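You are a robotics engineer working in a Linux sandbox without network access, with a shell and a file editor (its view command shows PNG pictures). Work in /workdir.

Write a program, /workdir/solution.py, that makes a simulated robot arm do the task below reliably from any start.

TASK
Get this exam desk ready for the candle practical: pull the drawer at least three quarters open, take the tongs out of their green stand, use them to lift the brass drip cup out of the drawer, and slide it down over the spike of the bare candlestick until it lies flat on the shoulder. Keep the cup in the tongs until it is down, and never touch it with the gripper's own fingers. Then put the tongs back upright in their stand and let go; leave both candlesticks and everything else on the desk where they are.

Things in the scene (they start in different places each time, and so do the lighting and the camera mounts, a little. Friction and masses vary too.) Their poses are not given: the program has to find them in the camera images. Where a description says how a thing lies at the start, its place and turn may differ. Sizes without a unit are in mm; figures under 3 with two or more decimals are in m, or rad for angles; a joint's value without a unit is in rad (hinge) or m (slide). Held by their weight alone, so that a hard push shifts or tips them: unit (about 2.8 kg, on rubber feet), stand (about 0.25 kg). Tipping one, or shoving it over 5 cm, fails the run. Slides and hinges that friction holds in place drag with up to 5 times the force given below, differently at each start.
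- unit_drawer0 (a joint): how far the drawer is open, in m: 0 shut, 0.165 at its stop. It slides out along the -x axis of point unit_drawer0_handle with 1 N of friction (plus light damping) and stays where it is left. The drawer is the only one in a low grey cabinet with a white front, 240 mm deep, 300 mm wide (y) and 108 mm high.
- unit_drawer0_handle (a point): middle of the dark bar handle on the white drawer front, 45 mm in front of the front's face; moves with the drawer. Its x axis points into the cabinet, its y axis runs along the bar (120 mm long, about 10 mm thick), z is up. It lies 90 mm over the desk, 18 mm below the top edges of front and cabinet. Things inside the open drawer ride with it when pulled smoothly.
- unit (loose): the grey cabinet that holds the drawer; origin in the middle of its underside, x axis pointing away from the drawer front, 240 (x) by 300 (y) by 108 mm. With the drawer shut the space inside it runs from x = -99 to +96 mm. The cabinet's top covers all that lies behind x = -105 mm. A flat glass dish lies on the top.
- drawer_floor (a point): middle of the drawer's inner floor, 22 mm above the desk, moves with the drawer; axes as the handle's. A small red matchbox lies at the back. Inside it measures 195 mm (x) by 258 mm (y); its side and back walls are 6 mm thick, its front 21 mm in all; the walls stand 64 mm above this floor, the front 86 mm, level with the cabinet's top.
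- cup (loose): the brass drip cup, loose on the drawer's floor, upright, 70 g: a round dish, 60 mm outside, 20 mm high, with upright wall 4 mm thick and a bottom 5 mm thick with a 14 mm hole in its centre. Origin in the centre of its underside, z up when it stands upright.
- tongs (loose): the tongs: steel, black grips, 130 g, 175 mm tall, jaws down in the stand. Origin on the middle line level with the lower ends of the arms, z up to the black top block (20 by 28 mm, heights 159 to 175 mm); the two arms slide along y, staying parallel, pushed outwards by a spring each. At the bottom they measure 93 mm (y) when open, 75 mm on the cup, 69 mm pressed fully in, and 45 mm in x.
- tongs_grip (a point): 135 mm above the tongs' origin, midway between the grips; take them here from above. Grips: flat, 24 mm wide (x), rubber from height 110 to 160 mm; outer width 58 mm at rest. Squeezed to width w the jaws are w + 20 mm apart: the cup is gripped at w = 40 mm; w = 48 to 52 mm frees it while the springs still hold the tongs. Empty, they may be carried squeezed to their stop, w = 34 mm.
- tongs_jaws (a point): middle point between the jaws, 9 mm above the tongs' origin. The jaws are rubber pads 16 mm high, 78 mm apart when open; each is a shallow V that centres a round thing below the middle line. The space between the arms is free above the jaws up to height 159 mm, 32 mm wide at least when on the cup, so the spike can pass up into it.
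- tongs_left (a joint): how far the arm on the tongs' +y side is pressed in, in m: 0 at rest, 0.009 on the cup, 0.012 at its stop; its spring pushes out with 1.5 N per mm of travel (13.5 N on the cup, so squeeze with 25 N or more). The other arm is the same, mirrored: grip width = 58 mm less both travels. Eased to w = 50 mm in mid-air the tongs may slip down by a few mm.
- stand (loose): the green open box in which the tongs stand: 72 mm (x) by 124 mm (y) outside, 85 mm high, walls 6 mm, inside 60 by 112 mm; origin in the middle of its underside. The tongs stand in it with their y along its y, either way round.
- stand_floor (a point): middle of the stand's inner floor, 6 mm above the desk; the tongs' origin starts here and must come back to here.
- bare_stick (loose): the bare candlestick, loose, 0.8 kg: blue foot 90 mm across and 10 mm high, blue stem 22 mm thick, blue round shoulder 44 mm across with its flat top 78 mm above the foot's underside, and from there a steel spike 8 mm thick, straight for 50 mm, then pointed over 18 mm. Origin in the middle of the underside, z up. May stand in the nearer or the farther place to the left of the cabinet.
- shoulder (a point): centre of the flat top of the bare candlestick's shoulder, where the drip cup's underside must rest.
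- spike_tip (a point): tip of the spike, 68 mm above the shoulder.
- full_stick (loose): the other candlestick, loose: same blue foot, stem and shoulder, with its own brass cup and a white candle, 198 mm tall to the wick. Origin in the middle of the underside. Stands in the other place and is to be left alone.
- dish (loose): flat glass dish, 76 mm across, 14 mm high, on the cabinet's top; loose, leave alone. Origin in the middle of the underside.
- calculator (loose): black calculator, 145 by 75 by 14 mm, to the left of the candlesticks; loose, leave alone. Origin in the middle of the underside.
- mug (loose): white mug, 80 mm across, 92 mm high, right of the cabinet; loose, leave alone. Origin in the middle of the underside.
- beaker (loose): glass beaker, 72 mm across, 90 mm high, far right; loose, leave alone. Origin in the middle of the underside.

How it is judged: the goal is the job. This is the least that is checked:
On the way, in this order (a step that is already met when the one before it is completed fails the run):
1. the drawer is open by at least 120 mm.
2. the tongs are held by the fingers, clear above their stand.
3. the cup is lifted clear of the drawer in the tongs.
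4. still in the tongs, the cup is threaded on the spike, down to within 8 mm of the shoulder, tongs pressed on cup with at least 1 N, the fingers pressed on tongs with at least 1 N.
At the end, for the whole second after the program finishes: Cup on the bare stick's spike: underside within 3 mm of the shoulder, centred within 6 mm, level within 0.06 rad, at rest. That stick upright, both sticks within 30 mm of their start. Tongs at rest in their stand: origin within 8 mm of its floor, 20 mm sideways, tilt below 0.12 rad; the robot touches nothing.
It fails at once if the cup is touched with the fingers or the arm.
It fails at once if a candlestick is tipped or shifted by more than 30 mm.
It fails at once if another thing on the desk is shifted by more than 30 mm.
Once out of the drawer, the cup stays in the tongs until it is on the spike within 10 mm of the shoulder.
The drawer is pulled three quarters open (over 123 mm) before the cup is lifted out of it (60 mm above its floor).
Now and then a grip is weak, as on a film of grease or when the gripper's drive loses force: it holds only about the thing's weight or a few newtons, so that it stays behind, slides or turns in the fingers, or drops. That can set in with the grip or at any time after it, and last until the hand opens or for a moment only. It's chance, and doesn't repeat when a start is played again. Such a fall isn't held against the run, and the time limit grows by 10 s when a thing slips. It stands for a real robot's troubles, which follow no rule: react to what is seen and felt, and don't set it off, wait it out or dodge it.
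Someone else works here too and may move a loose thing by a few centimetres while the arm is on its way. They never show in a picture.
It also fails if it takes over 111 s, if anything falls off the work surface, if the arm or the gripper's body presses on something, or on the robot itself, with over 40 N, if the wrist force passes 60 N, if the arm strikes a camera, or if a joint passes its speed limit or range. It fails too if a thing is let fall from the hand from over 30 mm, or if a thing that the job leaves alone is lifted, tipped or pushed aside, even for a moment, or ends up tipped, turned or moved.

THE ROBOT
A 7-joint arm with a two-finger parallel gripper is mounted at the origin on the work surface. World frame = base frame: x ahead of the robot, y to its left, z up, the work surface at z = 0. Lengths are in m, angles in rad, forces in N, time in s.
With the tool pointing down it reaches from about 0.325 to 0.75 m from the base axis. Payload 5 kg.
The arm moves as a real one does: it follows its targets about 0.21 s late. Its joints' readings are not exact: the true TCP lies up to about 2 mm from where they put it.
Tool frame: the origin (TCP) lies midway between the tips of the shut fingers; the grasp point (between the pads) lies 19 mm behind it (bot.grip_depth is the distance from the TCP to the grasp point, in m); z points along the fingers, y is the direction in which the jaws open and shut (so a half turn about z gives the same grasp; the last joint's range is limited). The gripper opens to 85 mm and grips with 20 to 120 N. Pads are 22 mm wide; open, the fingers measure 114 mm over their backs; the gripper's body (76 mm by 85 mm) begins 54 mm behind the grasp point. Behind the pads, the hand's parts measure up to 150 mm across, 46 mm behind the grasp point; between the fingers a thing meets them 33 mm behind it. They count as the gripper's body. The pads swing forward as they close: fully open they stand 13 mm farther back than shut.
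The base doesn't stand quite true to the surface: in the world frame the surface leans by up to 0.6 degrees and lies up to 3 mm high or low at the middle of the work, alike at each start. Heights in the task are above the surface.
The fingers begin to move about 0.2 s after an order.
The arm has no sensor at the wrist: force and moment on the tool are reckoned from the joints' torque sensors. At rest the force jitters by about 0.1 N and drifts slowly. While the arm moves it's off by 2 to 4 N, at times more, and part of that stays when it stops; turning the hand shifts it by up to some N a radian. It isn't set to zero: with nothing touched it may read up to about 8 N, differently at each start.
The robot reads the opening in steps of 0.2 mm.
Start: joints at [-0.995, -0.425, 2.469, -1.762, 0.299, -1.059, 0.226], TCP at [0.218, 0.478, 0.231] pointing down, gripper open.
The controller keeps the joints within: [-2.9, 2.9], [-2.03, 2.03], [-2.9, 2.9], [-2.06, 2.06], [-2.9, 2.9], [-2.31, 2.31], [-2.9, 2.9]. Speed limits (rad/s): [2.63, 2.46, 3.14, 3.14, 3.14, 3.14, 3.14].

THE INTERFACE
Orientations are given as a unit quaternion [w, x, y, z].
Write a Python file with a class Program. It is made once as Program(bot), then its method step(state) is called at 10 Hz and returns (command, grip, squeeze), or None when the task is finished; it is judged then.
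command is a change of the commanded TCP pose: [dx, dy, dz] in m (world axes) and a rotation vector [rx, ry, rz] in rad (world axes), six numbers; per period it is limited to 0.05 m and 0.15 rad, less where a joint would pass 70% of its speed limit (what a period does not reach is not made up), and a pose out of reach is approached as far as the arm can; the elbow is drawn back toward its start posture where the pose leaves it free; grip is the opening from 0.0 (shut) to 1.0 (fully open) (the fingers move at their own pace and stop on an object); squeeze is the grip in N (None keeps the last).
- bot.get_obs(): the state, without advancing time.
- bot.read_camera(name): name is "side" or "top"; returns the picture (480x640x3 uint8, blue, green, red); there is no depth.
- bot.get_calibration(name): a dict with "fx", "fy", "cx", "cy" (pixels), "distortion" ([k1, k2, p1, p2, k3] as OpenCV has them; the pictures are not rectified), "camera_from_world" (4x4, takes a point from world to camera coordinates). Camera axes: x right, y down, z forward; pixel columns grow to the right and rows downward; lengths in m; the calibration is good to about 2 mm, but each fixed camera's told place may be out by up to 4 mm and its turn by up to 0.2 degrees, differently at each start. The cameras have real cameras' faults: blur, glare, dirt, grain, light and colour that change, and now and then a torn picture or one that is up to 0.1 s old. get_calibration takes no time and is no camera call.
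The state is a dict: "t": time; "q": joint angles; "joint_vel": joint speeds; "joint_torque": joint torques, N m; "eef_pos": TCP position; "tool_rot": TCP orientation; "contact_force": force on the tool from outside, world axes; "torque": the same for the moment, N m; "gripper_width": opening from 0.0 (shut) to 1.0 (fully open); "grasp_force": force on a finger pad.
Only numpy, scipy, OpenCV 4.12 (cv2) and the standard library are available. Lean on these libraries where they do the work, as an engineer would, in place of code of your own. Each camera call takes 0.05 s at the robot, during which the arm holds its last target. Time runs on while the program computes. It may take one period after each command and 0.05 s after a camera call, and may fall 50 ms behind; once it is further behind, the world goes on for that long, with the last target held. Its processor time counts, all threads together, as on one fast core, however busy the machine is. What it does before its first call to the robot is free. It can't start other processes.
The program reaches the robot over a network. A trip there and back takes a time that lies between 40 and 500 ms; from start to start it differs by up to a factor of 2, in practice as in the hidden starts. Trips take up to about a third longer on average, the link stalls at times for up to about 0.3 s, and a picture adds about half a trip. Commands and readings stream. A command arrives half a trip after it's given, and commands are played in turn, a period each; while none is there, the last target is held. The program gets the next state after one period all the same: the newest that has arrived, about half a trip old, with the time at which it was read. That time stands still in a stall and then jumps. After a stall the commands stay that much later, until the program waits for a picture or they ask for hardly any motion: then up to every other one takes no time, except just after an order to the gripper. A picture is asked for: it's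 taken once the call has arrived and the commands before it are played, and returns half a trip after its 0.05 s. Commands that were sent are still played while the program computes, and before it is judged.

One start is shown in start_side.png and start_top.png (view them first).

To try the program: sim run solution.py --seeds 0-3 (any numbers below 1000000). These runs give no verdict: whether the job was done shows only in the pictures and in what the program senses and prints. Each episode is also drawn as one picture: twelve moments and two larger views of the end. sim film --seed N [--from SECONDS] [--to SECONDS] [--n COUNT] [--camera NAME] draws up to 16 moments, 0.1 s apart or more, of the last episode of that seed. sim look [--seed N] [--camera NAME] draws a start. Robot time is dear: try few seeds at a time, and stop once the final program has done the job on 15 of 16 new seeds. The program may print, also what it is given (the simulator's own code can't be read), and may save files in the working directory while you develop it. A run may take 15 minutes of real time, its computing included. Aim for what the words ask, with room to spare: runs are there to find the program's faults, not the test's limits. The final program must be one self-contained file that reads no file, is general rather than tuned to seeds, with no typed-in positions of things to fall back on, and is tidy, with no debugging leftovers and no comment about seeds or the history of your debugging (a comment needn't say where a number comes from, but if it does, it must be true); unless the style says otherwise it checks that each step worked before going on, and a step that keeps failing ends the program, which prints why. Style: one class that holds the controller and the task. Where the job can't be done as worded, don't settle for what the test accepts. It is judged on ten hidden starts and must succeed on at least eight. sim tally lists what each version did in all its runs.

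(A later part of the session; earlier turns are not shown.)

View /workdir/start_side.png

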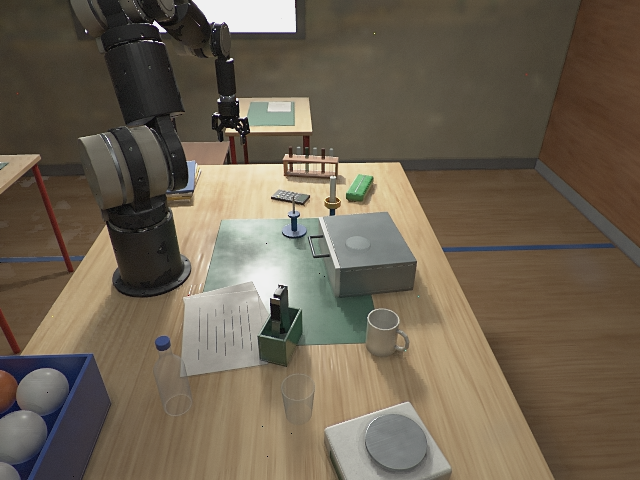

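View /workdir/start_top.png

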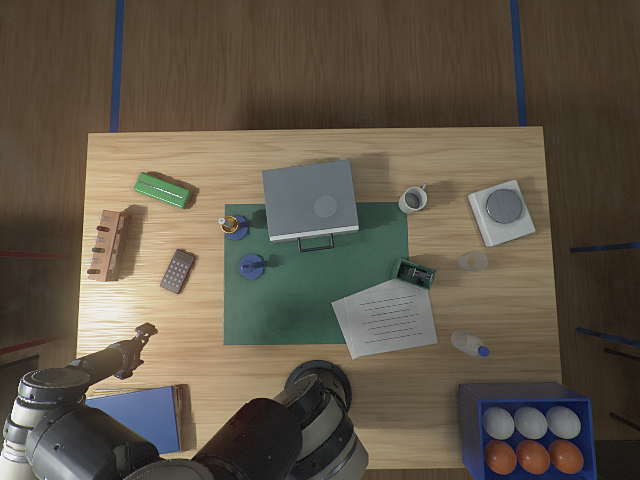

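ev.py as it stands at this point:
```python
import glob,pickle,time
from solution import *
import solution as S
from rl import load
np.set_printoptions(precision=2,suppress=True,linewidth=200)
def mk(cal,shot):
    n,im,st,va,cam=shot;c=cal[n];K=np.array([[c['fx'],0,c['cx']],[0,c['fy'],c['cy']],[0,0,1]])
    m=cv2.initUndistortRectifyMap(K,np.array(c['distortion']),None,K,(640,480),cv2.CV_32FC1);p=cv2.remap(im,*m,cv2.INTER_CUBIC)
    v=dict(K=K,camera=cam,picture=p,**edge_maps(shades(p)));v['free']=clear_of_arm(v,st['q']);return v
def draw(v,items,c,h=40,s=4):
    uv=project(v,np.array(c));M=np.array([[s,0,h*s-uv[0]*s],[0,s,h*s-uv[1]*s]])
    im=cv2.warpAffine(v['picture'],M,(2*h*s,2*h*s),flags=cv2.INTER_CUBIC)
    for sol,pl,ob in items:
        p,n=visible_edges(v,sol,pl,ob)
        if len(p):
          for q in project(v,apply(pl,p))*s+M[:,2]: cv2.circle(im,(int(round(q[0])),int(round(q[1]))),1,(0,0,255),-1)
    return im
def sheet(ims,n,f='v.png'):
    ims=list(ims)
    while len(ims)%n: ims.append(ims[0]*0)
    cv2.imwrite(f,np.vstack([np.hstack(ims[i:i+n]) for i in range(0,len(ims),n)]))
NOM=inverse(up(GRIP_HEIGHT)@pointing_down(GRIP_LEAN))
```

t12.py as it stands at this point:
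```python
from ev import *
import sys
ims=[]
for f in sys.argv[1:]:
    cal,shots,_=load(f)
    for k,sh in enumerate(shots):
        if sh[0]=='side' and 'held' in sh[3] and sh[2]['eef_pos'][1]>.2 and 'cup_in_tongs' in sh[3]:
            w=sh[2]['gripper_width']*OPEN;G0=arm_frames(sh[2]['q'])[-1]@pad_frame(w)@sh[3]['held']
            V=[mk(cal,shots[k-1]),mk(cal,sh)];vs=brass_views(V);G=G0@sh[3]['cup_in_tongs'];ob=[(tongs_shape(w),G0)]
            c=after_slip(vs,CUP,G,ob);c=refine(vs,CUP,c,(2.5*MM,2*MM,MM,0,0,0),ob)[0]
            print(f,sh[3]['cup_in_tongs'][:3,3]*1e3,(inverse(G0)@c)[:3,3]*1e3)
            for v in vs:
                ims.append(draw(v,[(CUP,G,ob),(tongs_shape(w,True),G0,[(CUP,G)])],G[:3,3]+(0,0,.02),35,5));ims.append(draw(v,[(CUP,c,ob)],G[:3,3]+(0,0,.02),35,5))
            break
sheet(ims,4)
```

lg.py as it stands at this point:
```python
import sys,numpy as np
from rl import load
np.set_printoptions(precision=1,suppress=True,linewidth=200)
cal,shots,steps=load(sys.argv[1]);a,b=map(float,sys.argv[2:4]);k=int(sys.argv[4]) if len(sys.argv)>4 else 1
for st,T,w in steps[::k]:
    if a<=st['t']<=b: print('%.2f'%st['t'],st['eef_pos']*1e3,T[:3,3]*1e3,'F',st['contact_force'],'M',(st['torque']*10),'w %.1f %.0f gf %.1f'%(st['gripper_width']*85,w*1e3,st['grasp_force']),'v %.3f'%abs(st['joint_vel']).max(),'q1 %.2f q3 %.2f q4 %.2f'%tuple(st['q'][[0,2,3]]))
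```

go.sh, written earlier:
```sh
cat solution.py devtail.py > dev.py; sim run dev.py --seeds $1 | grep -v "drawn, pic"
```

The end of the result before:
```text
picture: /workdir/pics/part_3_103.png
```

```bash
cd /workdir && cp pics/part_3_103.png keep103.png; sim film --seed 103 --from 56.5 --to 58 --n 1 --camera side;  sim film --seed 103 --from 49 --to 49.5 --n 1 --camera side; sim film --seed 103 --from 87 --to 87.5 --n 1 --camera side; sim film --seed 103 --from 96 --to 97 --n 1 --camera side; python3 -c "
import cv2,glob
for f in sorted(glob.glob('pics/part_*_103.png')): print(f,cv2.imread(f).shape)"
```

```text
picture: /workdir/pics/part_4_103.png
picture: /workdir/pics/part_5_103.png
picture: /workdir/pics/part_6_103.png
picture: /workdir/pics/part_7_103.png
pics/part_3_103.png (900, 1200, 3)
pics/part_4_103.png (450, 1200, 3)
pics/part_5_103.png (450, 1200, 3)
pics/part_6_103.png (450, 1200, 3)
pics/part_7_103.png (450, 1200, 3)
```

```bash
cd /workdir && python3 -c "
import cv2,numpy as np
cv2.imwrite('v.png',np.hstack([cv2.resize(cv2.imread('pics/part_%d_103.png'%k)[90:220,260:340],None,fx=5,fy=5,interpolation=cv2.INTER_CUBIC) for k in (5,4,6,7)]))"; sh go.sh 103
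```

View /workdir/v.png

```text
seed 103: ran (99.4 s, 1.61 s of it while the program computed)
  peaks (forces smoothed over 0.04 s; joint_speed as a share of its limit): {'wrist_N': 12.84, 'joint_speed': 0.35}
  printed:
    runs/16460.pkl
          .  8.8 reloc SHUT_CABINET [-0.22  0.43] [0.69 0.47]
          . 20.5 reloc CABINET [0.67 0.53] [0.57 0.43]
     20.5 s: the drawer is 149 mm open
          . 20.5 cup [-29.03 -59.95  22.  ]
          . 20.5 roll -0.18 [ 0.36 -0.46]
          . 25.3 reloc STAND [0. 0.] [0.55]
          . 31.1 grip [  1.52  -0.   160.11] pitch -0.009 None w 34.4 F 18.41
     31.1 s: the tongs are in the hand
          . 34.0 grip [  2.39  -0.   160.11] pitch -0.006 None w 52.6 F 4.74
          . 34.0 reloc CUP [0. 0.] [0.   0.39]
          . 37.0 descend (array([0.46, 0.96, 3.59]), 1.0) h 48.5
     37.0 s: a jaw came down on the cup's rim; shifting
          . 41.2 descend None h 25.6
     43.0 s: the cup is in the tongs
          . 50.1 reloc BARE_STICK [-0.02 -0.16] [0.46 0.38]
          . 51.3 cup in tongs [  5.16   1.58 -20.69] yaw 2.55 [0.58 0.41]
          . 59.4 descend None h 66.7
     59.4 s: thread cup: the cup met no shoulder
          . 63.0 reloc BARE_STICK [-0.25 -0.68] [0.47 0.38]
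          . 64.2 cup in tongs [  5.56   1.64 -20.45] yaw 2.55 [0.57 0.41]
          . 72.2 descend None h 66.7
     72.2 s: thread cup: the cup met no shoulder
          . 75.8 reloc BARE_STICK [-0.26 -0.6 ] [0.47 0.38]
          . 77.1 cup in tongs [  5.69   1.34 -20.21] yaw 2.55 [0.57 0.41]
          . 85.1 descend None h 66.7
     85.1 s: thread cup: the cup met no shoulder
          . 88.6 reloc BARE_STICK [-0.3  -1.02] [0.45 0.39]
          . 89.9 cup in tongs [  5.74   0.8  -19.76] yaw 2.55 [0.57 0.41]
          . 97.9 descend None h 66.7
     97.9 s: thread cup: the cup met no shoulder
     97.9 s: giving up: 'thread cup' keeps failing
1 run
```

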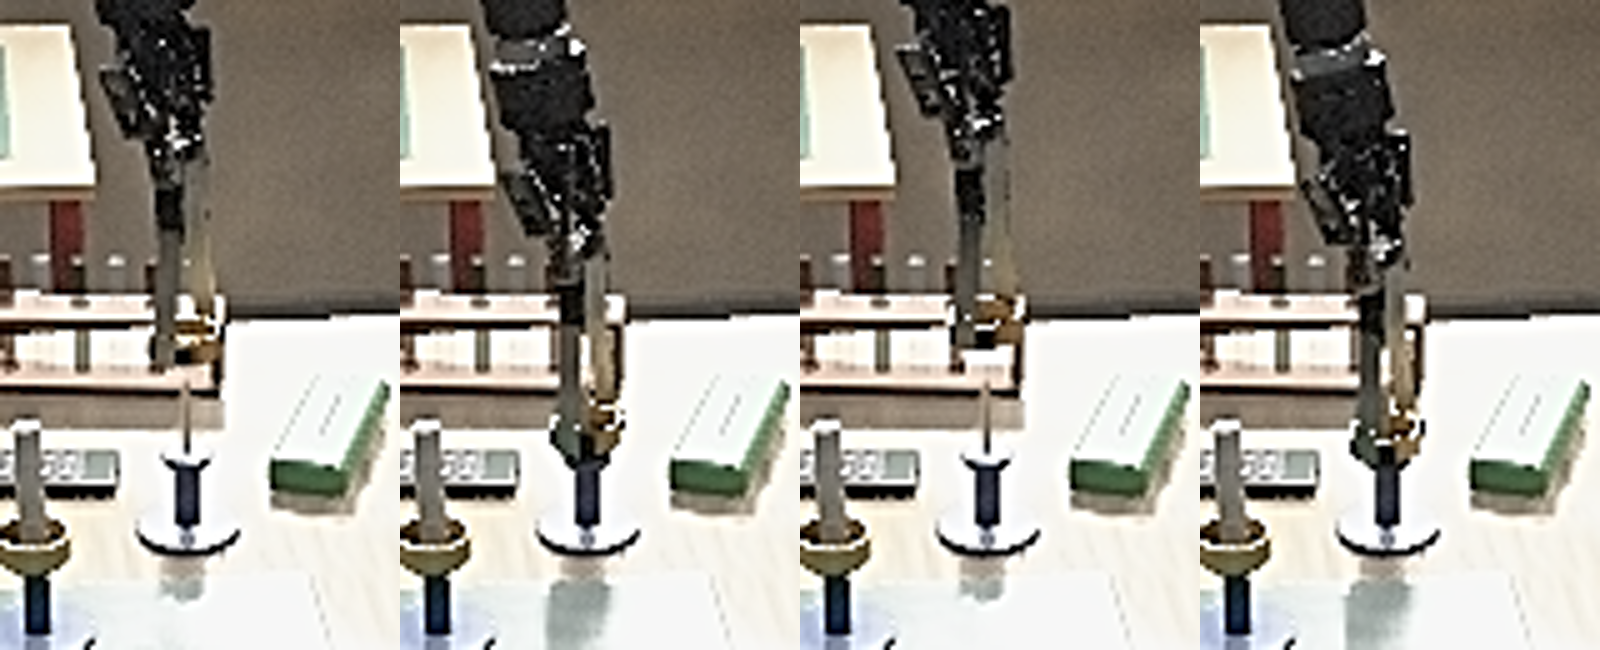

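```bash
cd /workdir && cat > t15.py <<'E'
from ev import *
def cand(expected): return [expected @ up(GRIP_HEIGHT) @ turn(y=angle) @ up(-GRIP_HEIGHT - 0.014) for angle in sorted(np.arange(-0.3, 0.31, 0.015), key=abs)]
def after(views, solid, expected, obstacles):
    found = search(views, solid, cand(expected), (0, 0, 0.018), obstacles, step=2 * MM, spacing=2 * MM)
    return [refine(views, solid, start, (2 * MM, MM, 1.5 * MM, 0, 0, 0), obstacles, spacing=2 * MM) for start in [expected] + found]
for f in sorted(glob.glob('runs/*')):
    cal,shots,_=load(f)
    if f[5:10] in ('12604','417.p'): continue
    for k,sh in enumerate(shots):
        if sh[0]=='side' and 'held' in sh[3] and sh[2]['eef_pos'][1]>.2 and 'cup_in_tongs' in sh[3]:
            w=sh[2]['gripper_width']*OPEN;G0=arm_frames(sh[2]['q'])[-1]@pad_frame(w)@sh[3]['held']
            V=[mk(cal,shots[k-1]),mk(cal,sh)];vs=brass_views(V);C=sh[3]['cup_in_tongs'];G=G0@C
            o=[];T=tongs_shape(w)
            for dz,a in((0,0),(12,0),(25,0),(0,.05)):
                D=up(.159+dz*MM)@turn(y=a)@up(-.159)
                st,sl=after(vs,CUP,G@D,[(T,G0@D)]);g=(inverse(G)@sl[0])[:3,3]*1e3
                ts=[refine(V,T,x[0]@inverse(C),(MM,MM,MM,0,0,0),[(CUP,x[0])],spacing=3*MM)[1] for x in(st,sl)]
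                o.append('%3.0f,%3.0f d%s t%s'%(g[0],g[2],sl[1]-st[1],ts[1]-ts[0]))
            print(f[5:10],'|'.join(o));break
E
python3 t15.py; python3 t12.py 16460; python3 lg.py 16460 35 37.5 1
```

View /workdir/v.png

```text
10580   3, -2 d[0.   0.02] t[-0.02  0.  ]|  3, -1 d[0.03 0.35] t[-0.01  0.01]|  4, -2 d[0.06 0.09] t[0.   0.06]|  5, -3 d[ 0.43 -0.05] t[ 0.04 -0.02]
14482   3,  1 d[-0. -0.] t[-0.   -0.01]|  3,  1 d[0.04 0.5 ] t[0.   0.03]|  3, -2 d[0.08 0.35] t[0.04 0.14]|  3,  1 d[0.22 0.01] t[ 0.07 -0.  ]
15031   4, -3 d[0.01 0.  ] t[-0.    0.02]|  4, -2 d[0.03 0.33] t[-0. -0.]|  5, -3 d[0.09 0.38] t[-0.03  0.06]|  5, -1 d[ 0.4  -0.05] t[0.06 0.01]
16460   5,-20 d[0.05 0.18] t[-0.05 -0.04]|  5,-19 d[0.3  0.35] t[0.04 0.04]|  2, -8 d[0.33 0.04] t[0.1  0.09]|  5,-19 d[0.43 0.23] t[0.13 0.04]
16548   1, -4 d[-0.    0.08] t[-0.  0.]|  3, -5 d[0.05 0.17] t[-0.03  0.13]|  3, -5 d[0.09 0.06] t[-0.03  0.22]|  1, -4 d[ 0.15 -0.08] t[0.01 0.03]
19407   0,  4 d[0.03 0.22] t[0.   0.02]|  0,  4 d[0.   0.29] t[-0.    0.04]| -0,  5 d[0.14 0.25] t[0.   0.12]|  0,  4 d[0.06 0.14] t[0.05 0.02]
22720   4,  0 d[0. 0.] t[0.01 0.  ]|  6, -1 d[-0.02  0.28] t[0.02 0.13]|  5, -1 d[0.05 0.28] t[0.08 0.21]|  4, -1 d[ 0.09 -0.03] t[0.07 0.05]
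28635  -0,  5 d[-0.04  0.26] t[ 0.02 -0.  ]| -1,  6 d[0.02 0.06] t[-0.01  0.  ]| -2,  5 d[0.22 0.23] t[ 0.08 -0.01]| -2,  5 d[0.02 0.2 ] t[0.02 0.02]
33482   6, -3 d[ 0.02 -0.03] t[-0.03  0.  ]|  6, -3 d[0.   0.25] t[-0.04  0.09]|  6, -1 d[0.04 0.11] t[-0.01  0.16]|  6, -3 d[ 0.47 -0.04] t[0.07 0.01]
40677   6,  1 d[-0.03 -0.03] t[0.02 0.  ]|  5,  1 d[0.02 0.25] t[0.03 0.07]|  6,  0 d[0.07 0.22] t[0.05 0.21]|  6,  1 d[ 0.28 -0.  ] t[0.05 0.01]
41273   3, -2 d[-0.01 -0.  ] t[-0.03  0.01]|  3, -2 d[0.03 0.37] t[-0.04  0.04]|  4, -3 d[0.11 0.36] t[-0.05  0.13]|  4, -4 d[0.26 0.02] t[ 0.08 -0.  ]
41783   5,  0 d[-0.03  0.03] t[-0.01 -0.02]|  5,  0 d[-0.01  0.11] t[0.02 0.11]|  5,  1 d[0.08 0.03] t[0.07 0.2 ]|  5,  0 d[0.14 0.03] t[ 0.04 -0.  ]
49652   1, -1 d[0. 0.] t[0. 0.]|  1,  0 d[0.02 0.3 ] t[0.01 0.13]|  1,  1 d[-0.    0.33] t[0.04 0.18]|  1, -1 d[ 0.22 -0.01] t[0.09 0.04]
52934   1,  1 d[0. 0.] t[0. 0.]|  1,  1 d[-0.03  0.23] t[0.01 0.05]|  2,  1 d[0.01 0.15] t[0.04 0.14]|  1,  1 d[ 0.12 -0.12] t[0.07 0.01]
5456.   6, -1 d[ 0.02 -0.04] t[-0.01 -0.02]|  6, -1 d[0.04 0.19] t[-0.01  0.02]|  6,  1 d[0.02 0.32] t[0.03 0.14]|  7,  0 d[ 0.37 -0.05] t[0.06 0.01]
7813.   5, -0 d[-0.01 -0.05] t[-0.04  0.  ]|  5, -0 d[0.04 0.26] t[-0.03  0.06]|  5, -4 d[ 0.08 -0.01] t[-0.03  0.08]|  5, -0 d[ 0.2  -0.05] t[ 0.06 -0.01]
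16460 [ 0.    0.   -1.34] [  5.18   1.57 -20.68]
35.04 [ 490.9 -201.2  237.2] [ 491.  -200.6  189.8] F [-0.5 -0.6  3. ] M [-7.6 -2.8 -0.8] w 52.6 52 gf 4.7 v 0.328 q1 -2.58 q3 2.38 q4 -1.49
35.14 [ 490.7 -201.1  223.3] [ 491.  -200.6  189.8] F [ 0.6 -1.9  2.6] M [-9.5 -4.6  0.1] w 52.6 52 gf 4.7 v 0.309 q1 -2.58 q3 2.40 q4 -1.51
35.24 [ 490.6 -201.1  210.9] [ 491.  -200.6  189.8] F [-0.1 -1.6  3.2] M [-10.2  -3.2  -1.1] w 52.6 52 gf 4.7 v 0.263 q1 -2.59 q3 2.42 q4 -1.53
35.35 [ 490.5 -201.1  200.3] [ 491.  -200.6  189.8] F [-0.4 -2.4  3.2] M [-11.6  -2.7  -1.7] w 52.6 52 gf 4.7 v 0.186 q1 -2.60 q3 2.43 q4 -1.54
35.44 [ 490.6 -201.   194.6] [ 491.  -200.6  189.8] F [-0.5 -2.4  2.3] M [-10.4  -2.4  -1.7] w 52.6 52 gf 4.7 v 0.114 q1 -2.60 q3 2.44 q4 -1.55
35.54 [ 490.9 -200.4  191.6] [ 491.  -200.6  189.8] F [-1.  -1.7  2.3] M [-8.9 -1.6 -2.1] w 52.6 52 gf 4.7 v 0.071 q1 -2.61 q3 2.45 q4 -1.55
35.64 [ 491.2 -200.5  190.8] [ 491.  -200.6  189.8] F [-1.  -1.8  2.5] M [-9.  -1.4 -2.1] w 52.6 52 gf 4.7 v 0.059 q1 -2.61 q3 2.46 q4 -1.55
35.75 [ 491.4 -200.3  190.7] [ 491.  -200.6  189.8] F [-1.  -1.7  2.9] M [-9.2 -1.5 -2.1] w 52.6 52 gf 4.7 v 0.053 q1 -2.61 q3 2.46 q4 -1.55
35.84 [ 491.4 -200.3  190.6] [ 491.  -200.6  189.1] F [-1.  -1.9  3. ] M [-9.7 -1.6 -2.1] w 52.6 52 gf 4.7 v 0.049 q1 -2.61 q3 2.47 q4 -1.55
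35.94 [ 491.4 -200.4  190.4] [ 491.  -200.6  188.3] F [-1.  -1.3  4.4] M [-8.5 -0.9 -2.2] w 52.6 52 gf 4.6 v 0.045 q1 -2.62 q3 2.47 q4 -1.55
36.05 [ 491.3 -200.5  190.2] [ 491.3 -200.5  190.2] F [-0.6 -1.   6.6] M [-8.1 -0.8 -2. ] w 52.6 52 gf 4.5 v 0.043 q1 -2.62 q3 2.48 q4 -1.55
36.14 [ 491.2 -200.5  190.1] [ 491.3 -200.5  190.2] F [-0.8 -1.   7.5] M [-8.4 -0.2 -2.3] w 52.6 52 gf 4.4 v 0.041 q1 -2.62 q3 2.48 q4 -1.55
36.24 [ 491.2 -200.5  189.9] [ 491.3 -200.5  190.2] F [-0.8 -0.7  8.1] M [-7.7  0.1 -2.4] w 52.6 52 gf 4.2 v 0.044 q1 -2.62 q3 2.49 q4 -1.55
36.34 [ 491.2 -200.5  189.4] [ 491.3 -200.5  190.2] F [-1.  -0.6  8.3] M [-7.9  0.  -2.4] w 52.6 52 gf 4.0 v 0.042 q1 -2.62 q3 2.49 q4 -1.55
36.44 [ 491.1 -200.6  189.2] [ 491.3 -200.5  190.2] F [-0.9 -0.5  7.6] M [-7.3 -0.2 -2.3] w 52.6 52 gf 4.0 v 0.030 q1 -2.62 q3 2.49 q4 -1.55
36.54 [ 491.1 -200.7  189.5] [ 491.3 -200.5  190.2] F [-0.9 -1.8  2.9] M [-9.2 -1.5 -2.2] w 52.6 52 gf 4.4 v 0.028 q1 -2.63 q3 2.50 q4 -1.55
36.65 [ 491.1 -200.6  190. ] [ 491.3 -200.5  190.2] F [-1.4 -1.5  2.8] M [-8.4 -0.7 -2.5] w 52.6 52 gf 4.4 v 0.031 q1 -2.63 q3 2.50 q4 -1.55
36.74 [ 491.3 -200.5  190.3] [ 491.3 -200.5  190.2] F [-1.4 -1.3  2.6] M [-7.8 -0.5 -2.6] w 52.6 52 gf 4.4 v 0.030 q1 -2.63 q3 2.50 q4 -1.55
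36.84 [ 491.3 -200.5  190.4] [ 491.3 -200.5  190.2] F [-1.5 -1.3  2.4] M [-7.8 -0.3 -2.7] w 52.6 52 gf 4.4 v 0.029 q1 -2.63 q3 2.51 q4 -1.55
36.95 [ 491.3 -200.5  190.3] [ 491.3 -200.5  190.2] F [-1.3 -1.2  2.4] M [-7.8 -0.6 -2.5] w 52.6 52 gf 4.4 v 0.028 q1 -2.63 q3 2.51 q4 -1.55
37.04 [ 491.3 -200.4  190.4] [ 491.2 -200.5  192. ] F [-1.3 -1.3  2.6] M [-7.8 -0.7 -2.4] w 52.6 52 gf 4.4 v 0.026 q1 -2.63 q3 2.51 q4 -1.55
37.14 [ 491.2 -200.4  190.4] [ 491.  -200.5  195.6] F [-1.3 -1.4  2.5] M [-8.1 -0.8 -2.4] w 52.6 52 gf 4.4 v 0.025 q1 -2.63 q3 2.51 q4 -1.55
37.24 [ 491.2 -200.4  190.5] [ 491.  -200.6  197.4] F [-1.3 -1.5  2.6] M [-7.8 -0.6 -2.4] w 52.6 52 gf 4.4 v 0.024 q1 -2.63 q3 2.52 q4 -1.55
37.35 [ 491.1 -200.4  190.5] [ 491.1 -202.6  196.4] F [-1.2 -1.2  2.5] M [-7.8 -0.8 -2.3] w 52.6 52 gf 4.4 v 0.022 q1 -2.63 q3 2.52 q4 -1.55
37.45 [ 491.4 -200.5  190.9] [ 491.3 -204.6  195.4] F [-1.2 -1.5  2.3] M [-8.1 -0.7 -2.6] w 52.6 52 gf 4.4 v 0.025 q1 -2.64 q3 2.52 q4 -1.55
```

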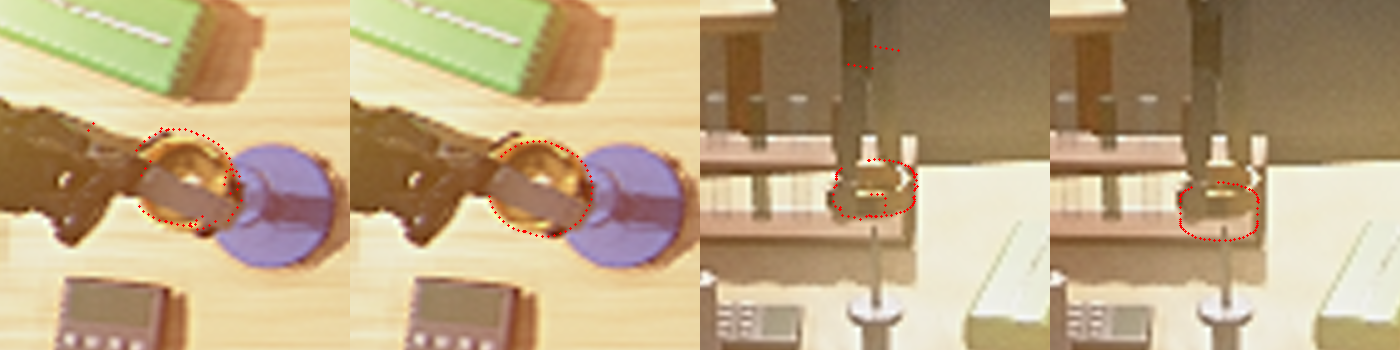

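```bash
cd /workdir && cat > t16.py <<'E'
from ev import *
for f in sorted(glob.glob('runs/*')):
    cal,shots,steps=load(f);Fe=None
    for k,sh in enumerate(shots):
        st=sh[2];w=st['gripper_width']*OPEN
        if sh[0]=='side' and 'held' in sh[3] and .051<w<.0535: Fe=(w*1e3,st['grasp_force'])
        if sh[0]=='side' and 'held' in sh[3] and st['eef_pos'][1]>.2 and 'cup_in_tongs' in sh[3] and w<.043:
            G0=arm_frames(st['q'])[-1]@pad_frame(w)@NOM
            V=[mk(cal,shots[k-1]),mk(cal,sh)];vs=brass_views(V);G=G0@up(-.001);ob=[(tongs_shape(w),G0)]
            c=search(vs,CUP,[G],(.01,.01,.008),ob,step=MM,spacing=2*MM)[0];c,su,_=refine(vs,CUP,c,(3*MM,3*MM,3*MM,0,0,0),ob,spacing=2*MM)
            print(f[5:10],'stand',sh[3]['stand'][:2,3],'eased %.1f %.2f'%Fe,'cup w %.1f F %.1f'%(w*1e3,st['grasp_force']),'yaw %.1f'%yaw_of(G0),(inverse(G0)@c)[:3,3]*1e3,su)
E
python3 t16.py; python3 lg.py 16460 26.5 31.2 2
```

```text
10580 stand [ 0.44 -0.28] eased 52.6 3.84 cup w 38.8 F 26.4 yaw 1.5 [ 3.32 -0.77 -3.55] [0.43 0.4 ]
12604 stand [ 0.34 -0.38] eased 52.6 4.07 cup w 39.0 F 26.4 yaw 1.5 [ 3.24 -1.64 -1.79] [0.52 0.46]
14482 stand [ 0.44 -0.38] eased 52.6 3.83 cup w 38.6 F 26.3 yaw 1.5 [ 1.35 -0.93  0.72] [0.49 0.53]
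15031 stand [ 0.44 -0.39] eased 52.6 3.94 cup w 39.0 F 26.4 yaw 1.5 [ 3.57  0.06 -7.57] [0.55 0.44]
15031 stand [ 0.44 -0.39] eased 52.6 4.35 cup w 38.2 F 26.6 yaw 1.5 [8.21 0.66 3.36] [0.5 0.5]
16460 stand [ 0.36 -0.46] eased 52.6 4.74 cup w 39.6 F 26.2 yaw 2.6 [-1.88  3.37 -9.76] [0.53 0.25]
16460 stand [ 0.36 -0.46] eased 52.6 4.74 cup w 39.6 F 27.0 yaw 2.6 [-0.52  4.38 -7.48] [0.49 0.15]
16460 stand [ 0.36 -0.46] eased 52.6 4.74 cup w 39.6 F 27.0 yaw 2.6 [-2.05  4.84 -4.25] [0.56 0.13]
16460 stand [ 0.36 -0.46] eased 52.6 4.74 cup w 39.6 F 27.0 yaw 2.6 [ -0.21   6.37 -10.28] [0.52 0.17]
26.52 [ 359.3 -457.   155.5] [ 361.2 -458.8  149.8] F [ 0.3 -2.   5.5] M [-10.9  -6.2  -1.1] w 85.0 66 gf 0.0 v 0.321 q1 -2.89 q3 2.34 q4 -1.80
26.73 [ 359.3 -458.8  149.7] [ 361.2 -458.8  149.8] F [-0.4 -1.1  4.4] M [-7.4 -3.9 -1.5] w 85.0 66 gf 0.0 v 0.084 q1 -2.89 q3 2.33 q4 -1.79
26.93 [ 361.8 -458.4  150.8] [ 361.2 -458.8  149.8] F [-0.6 -1.2  4.5] M [-7.7 -3.7 -2. ] w 66.3 66 gf 0.0 v 0.019 q1 -2.89 q3 2.32 q4 -1.79
27.12 [ 361.9 -458.5  150.7] [ 361.2 -458.8  149.8] F [-0.6 -0.7  4.2] M [-6.6 -3.4 -1.8] w 66.3 60 gf 0.0 v 0.015 q1 -2.89 q3 2.32 q4 -1.79
27.32 [ 361.3 -458.7  150.1] [ 361.2 -458.8  149.8] F [-0.2 -1.2  3.9] M [-6.8 -3.9 -1.3] w 66.3 57 gf 0.0 v 0.008 q1 -2.89 q3 2.32 q4 -1.79
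27.52 [ 361.2 -458.7  150. ] [ 361.2 -458.8  149.8] F [-0.3 -0.9  3.8] M [-6.5 -4.  -1.1] w 66.3 57 gf 0.0 v 0.001 q1 -2.89 q3 2.32 q4 -1.79
27.73 [ 361.5 -459.1  150.4] [ 361.2 -458.8  151.3] F [-0.4 -0.6 16.3] M [-9.5 -0.5 -1.5] w 57.1 57 gf 6.5 v 0.004 q1 -2.89 q3 2.32 q4 -1.79
27.93 [ 361.4 -459.2  150.4] [ 361.2 -458.8  155.8] F [-0.3 -0.4 15.2] M [-9.1 -0.8 -1.4] w 57.1 57 gf 6.3 v 0.001 q1 -2.89 q3 2.32 q4 -1.79
28.12 [ 361.5 -459.3  150.5] [ 361.2 -458.6  161.6] F [-0.2 -0.5  8.4] M [-6.  -2.2 -1.3] w 57.1 51 gf 5.0 v 0.008 q1 -2.89 q3 2.32 q4 -1.79
28.33 [ 360.6 -459.4  153.8] [ 361.2 -457.9  178. ] F [ 0.1 -1.8  2.5] M [-6.7 -4.4 -1.3] w 57.1 48 gf 4.5 v 0.042 q1 -2.89 q3 2.32 q4 -1.79
28.52 [ 361.1 -458.7  158.2] [ 361.2 -456.9  202.1] F [ 0.5 -1.2  2.4] M [-6.2 -5.4 -0.3] w 54.1 48 gf 6.8 v 0.079 q1 -2.89 q3 2.31 q4 -1.79
28.73 [ 360.8 -458.3  169.9] [ 361.2 -455.8  229.8] F [ 0.6 -2.1  2.7] M [-8.5 -6.1 -0.6] w 48.6 48 gf 11.6 v 0.186 q1 -2.88 q3 2.29 q4 -1.78
28.93 [ 361.5 -457.4  189.7] [ 361.2 -454.8  256.3] F [ 0.2 -2.5  2.9] M [-8.9 -5.  -2. ] w 48.6 48 gf 11.6 v 0.273 q1 -2.86 q3 2.26 q4 -1.76
29.13 [ 362.  -456.2  216.7] [ 361.2 -453.9  277. ] F [-0.  -1.6  4.5] M [-10.1  -6.   -1.4] w 48.6 48 gf 11.6 v 0.324 q1 -2.84 q3 2.22 q4 -1.74
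29.33 [ 362.2 -455.1  243.8] [ 361.2 -453.5  288.4] F [-0.7 -0.9  3. ] M [-6.2 -3.4 -2.1] w 48.6 48 gf 11.6 v 0.320 q1 -2.81 q3 2.18 q4 -1.70
29.52 [ 362.2 -454.1  266.4] [ 361.2 -453.4  289.8] F [-0.9 -0.3  3.2] M [-5.3 -3.3 -1.6] w 48.6 45 gf 11.6 v 0.259 q1 -2.80 q3 2.15 q4 -1.67
29.73 [ 361.7 -453.6  282.6] [ 361.2 -453.4  289.8] F [-0.4 -1.2  3.7] M [-7.5 -4.5 -1.6] w 48.6 39 gf 11.6 v 0.141 q1 -2.79 q3 2.13 q4 -1.65
29.93 [ 361.3 -453.4  288.6] [ 361.2 -453.4  289.8] F [-0.8 -0.8  3.7] M [-7.4 -3.9 -2.2] w 48.6 34 gf 11.6 v 0.034 q1 -2.78 q3 2.13 q4 -1.64
30.13 [ 361.  -453.4  289.5] [ 361.2 -453.4  289.8] F [-0.9 -0.8  3.2] M [-6.6 -3.8 -1.9] w 42.6 34 gf 16.9 v 0.006 q1 -2.78 q3 2.12 q4 -1.64
30.33 [ 361.1 -453.4  289.9] [ 361.2 -453.4  289.8] F [-0.9 -0.8  2.9] M [-5.9 -3.4 -2.1] w 36.6 34 gf 17.6 v 0.005 q1 -2.78 q3 2.12 q4 -1.64
30.52 [ 361.2 -453.3  290. ] [ 361.2 -453.4  289.8] F [-0.8 -1.   3. ] M [-6.4 -3.5 -2.1] w 34.4 34 gf 18.4 v 0.003 q1 -2.78 q3 2.12 q4 -1.64
30.73 [ 361.3 -453.3  290. ] [ 363.3 -450.9  289.7] F [-0.6 -1.   2.9] M [-6.2 -3.5 -2. ] w 34.4 34 gf 18.4 v 0.004 q1 -2.78 q3 2.12 q4 -1.64
Traceback (most recent call last):
  File "/workdir/t16.py", line 11, in <module>
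    print(f[5:10],'stand',sh[3]['stand'][:2,3],'eased %.1f %.2f'%Fe,'cup w %.1f F %.1f'%(w*1e3,st['grasp_force']),'yaw %.1f'%yaw_of(G0),(inverse(G0)@c)[:3,3]*1e3,su)
                                               ~~~~~~~~~~~~~~~~~^~~
TypeError: must be real number, not NoneType
```

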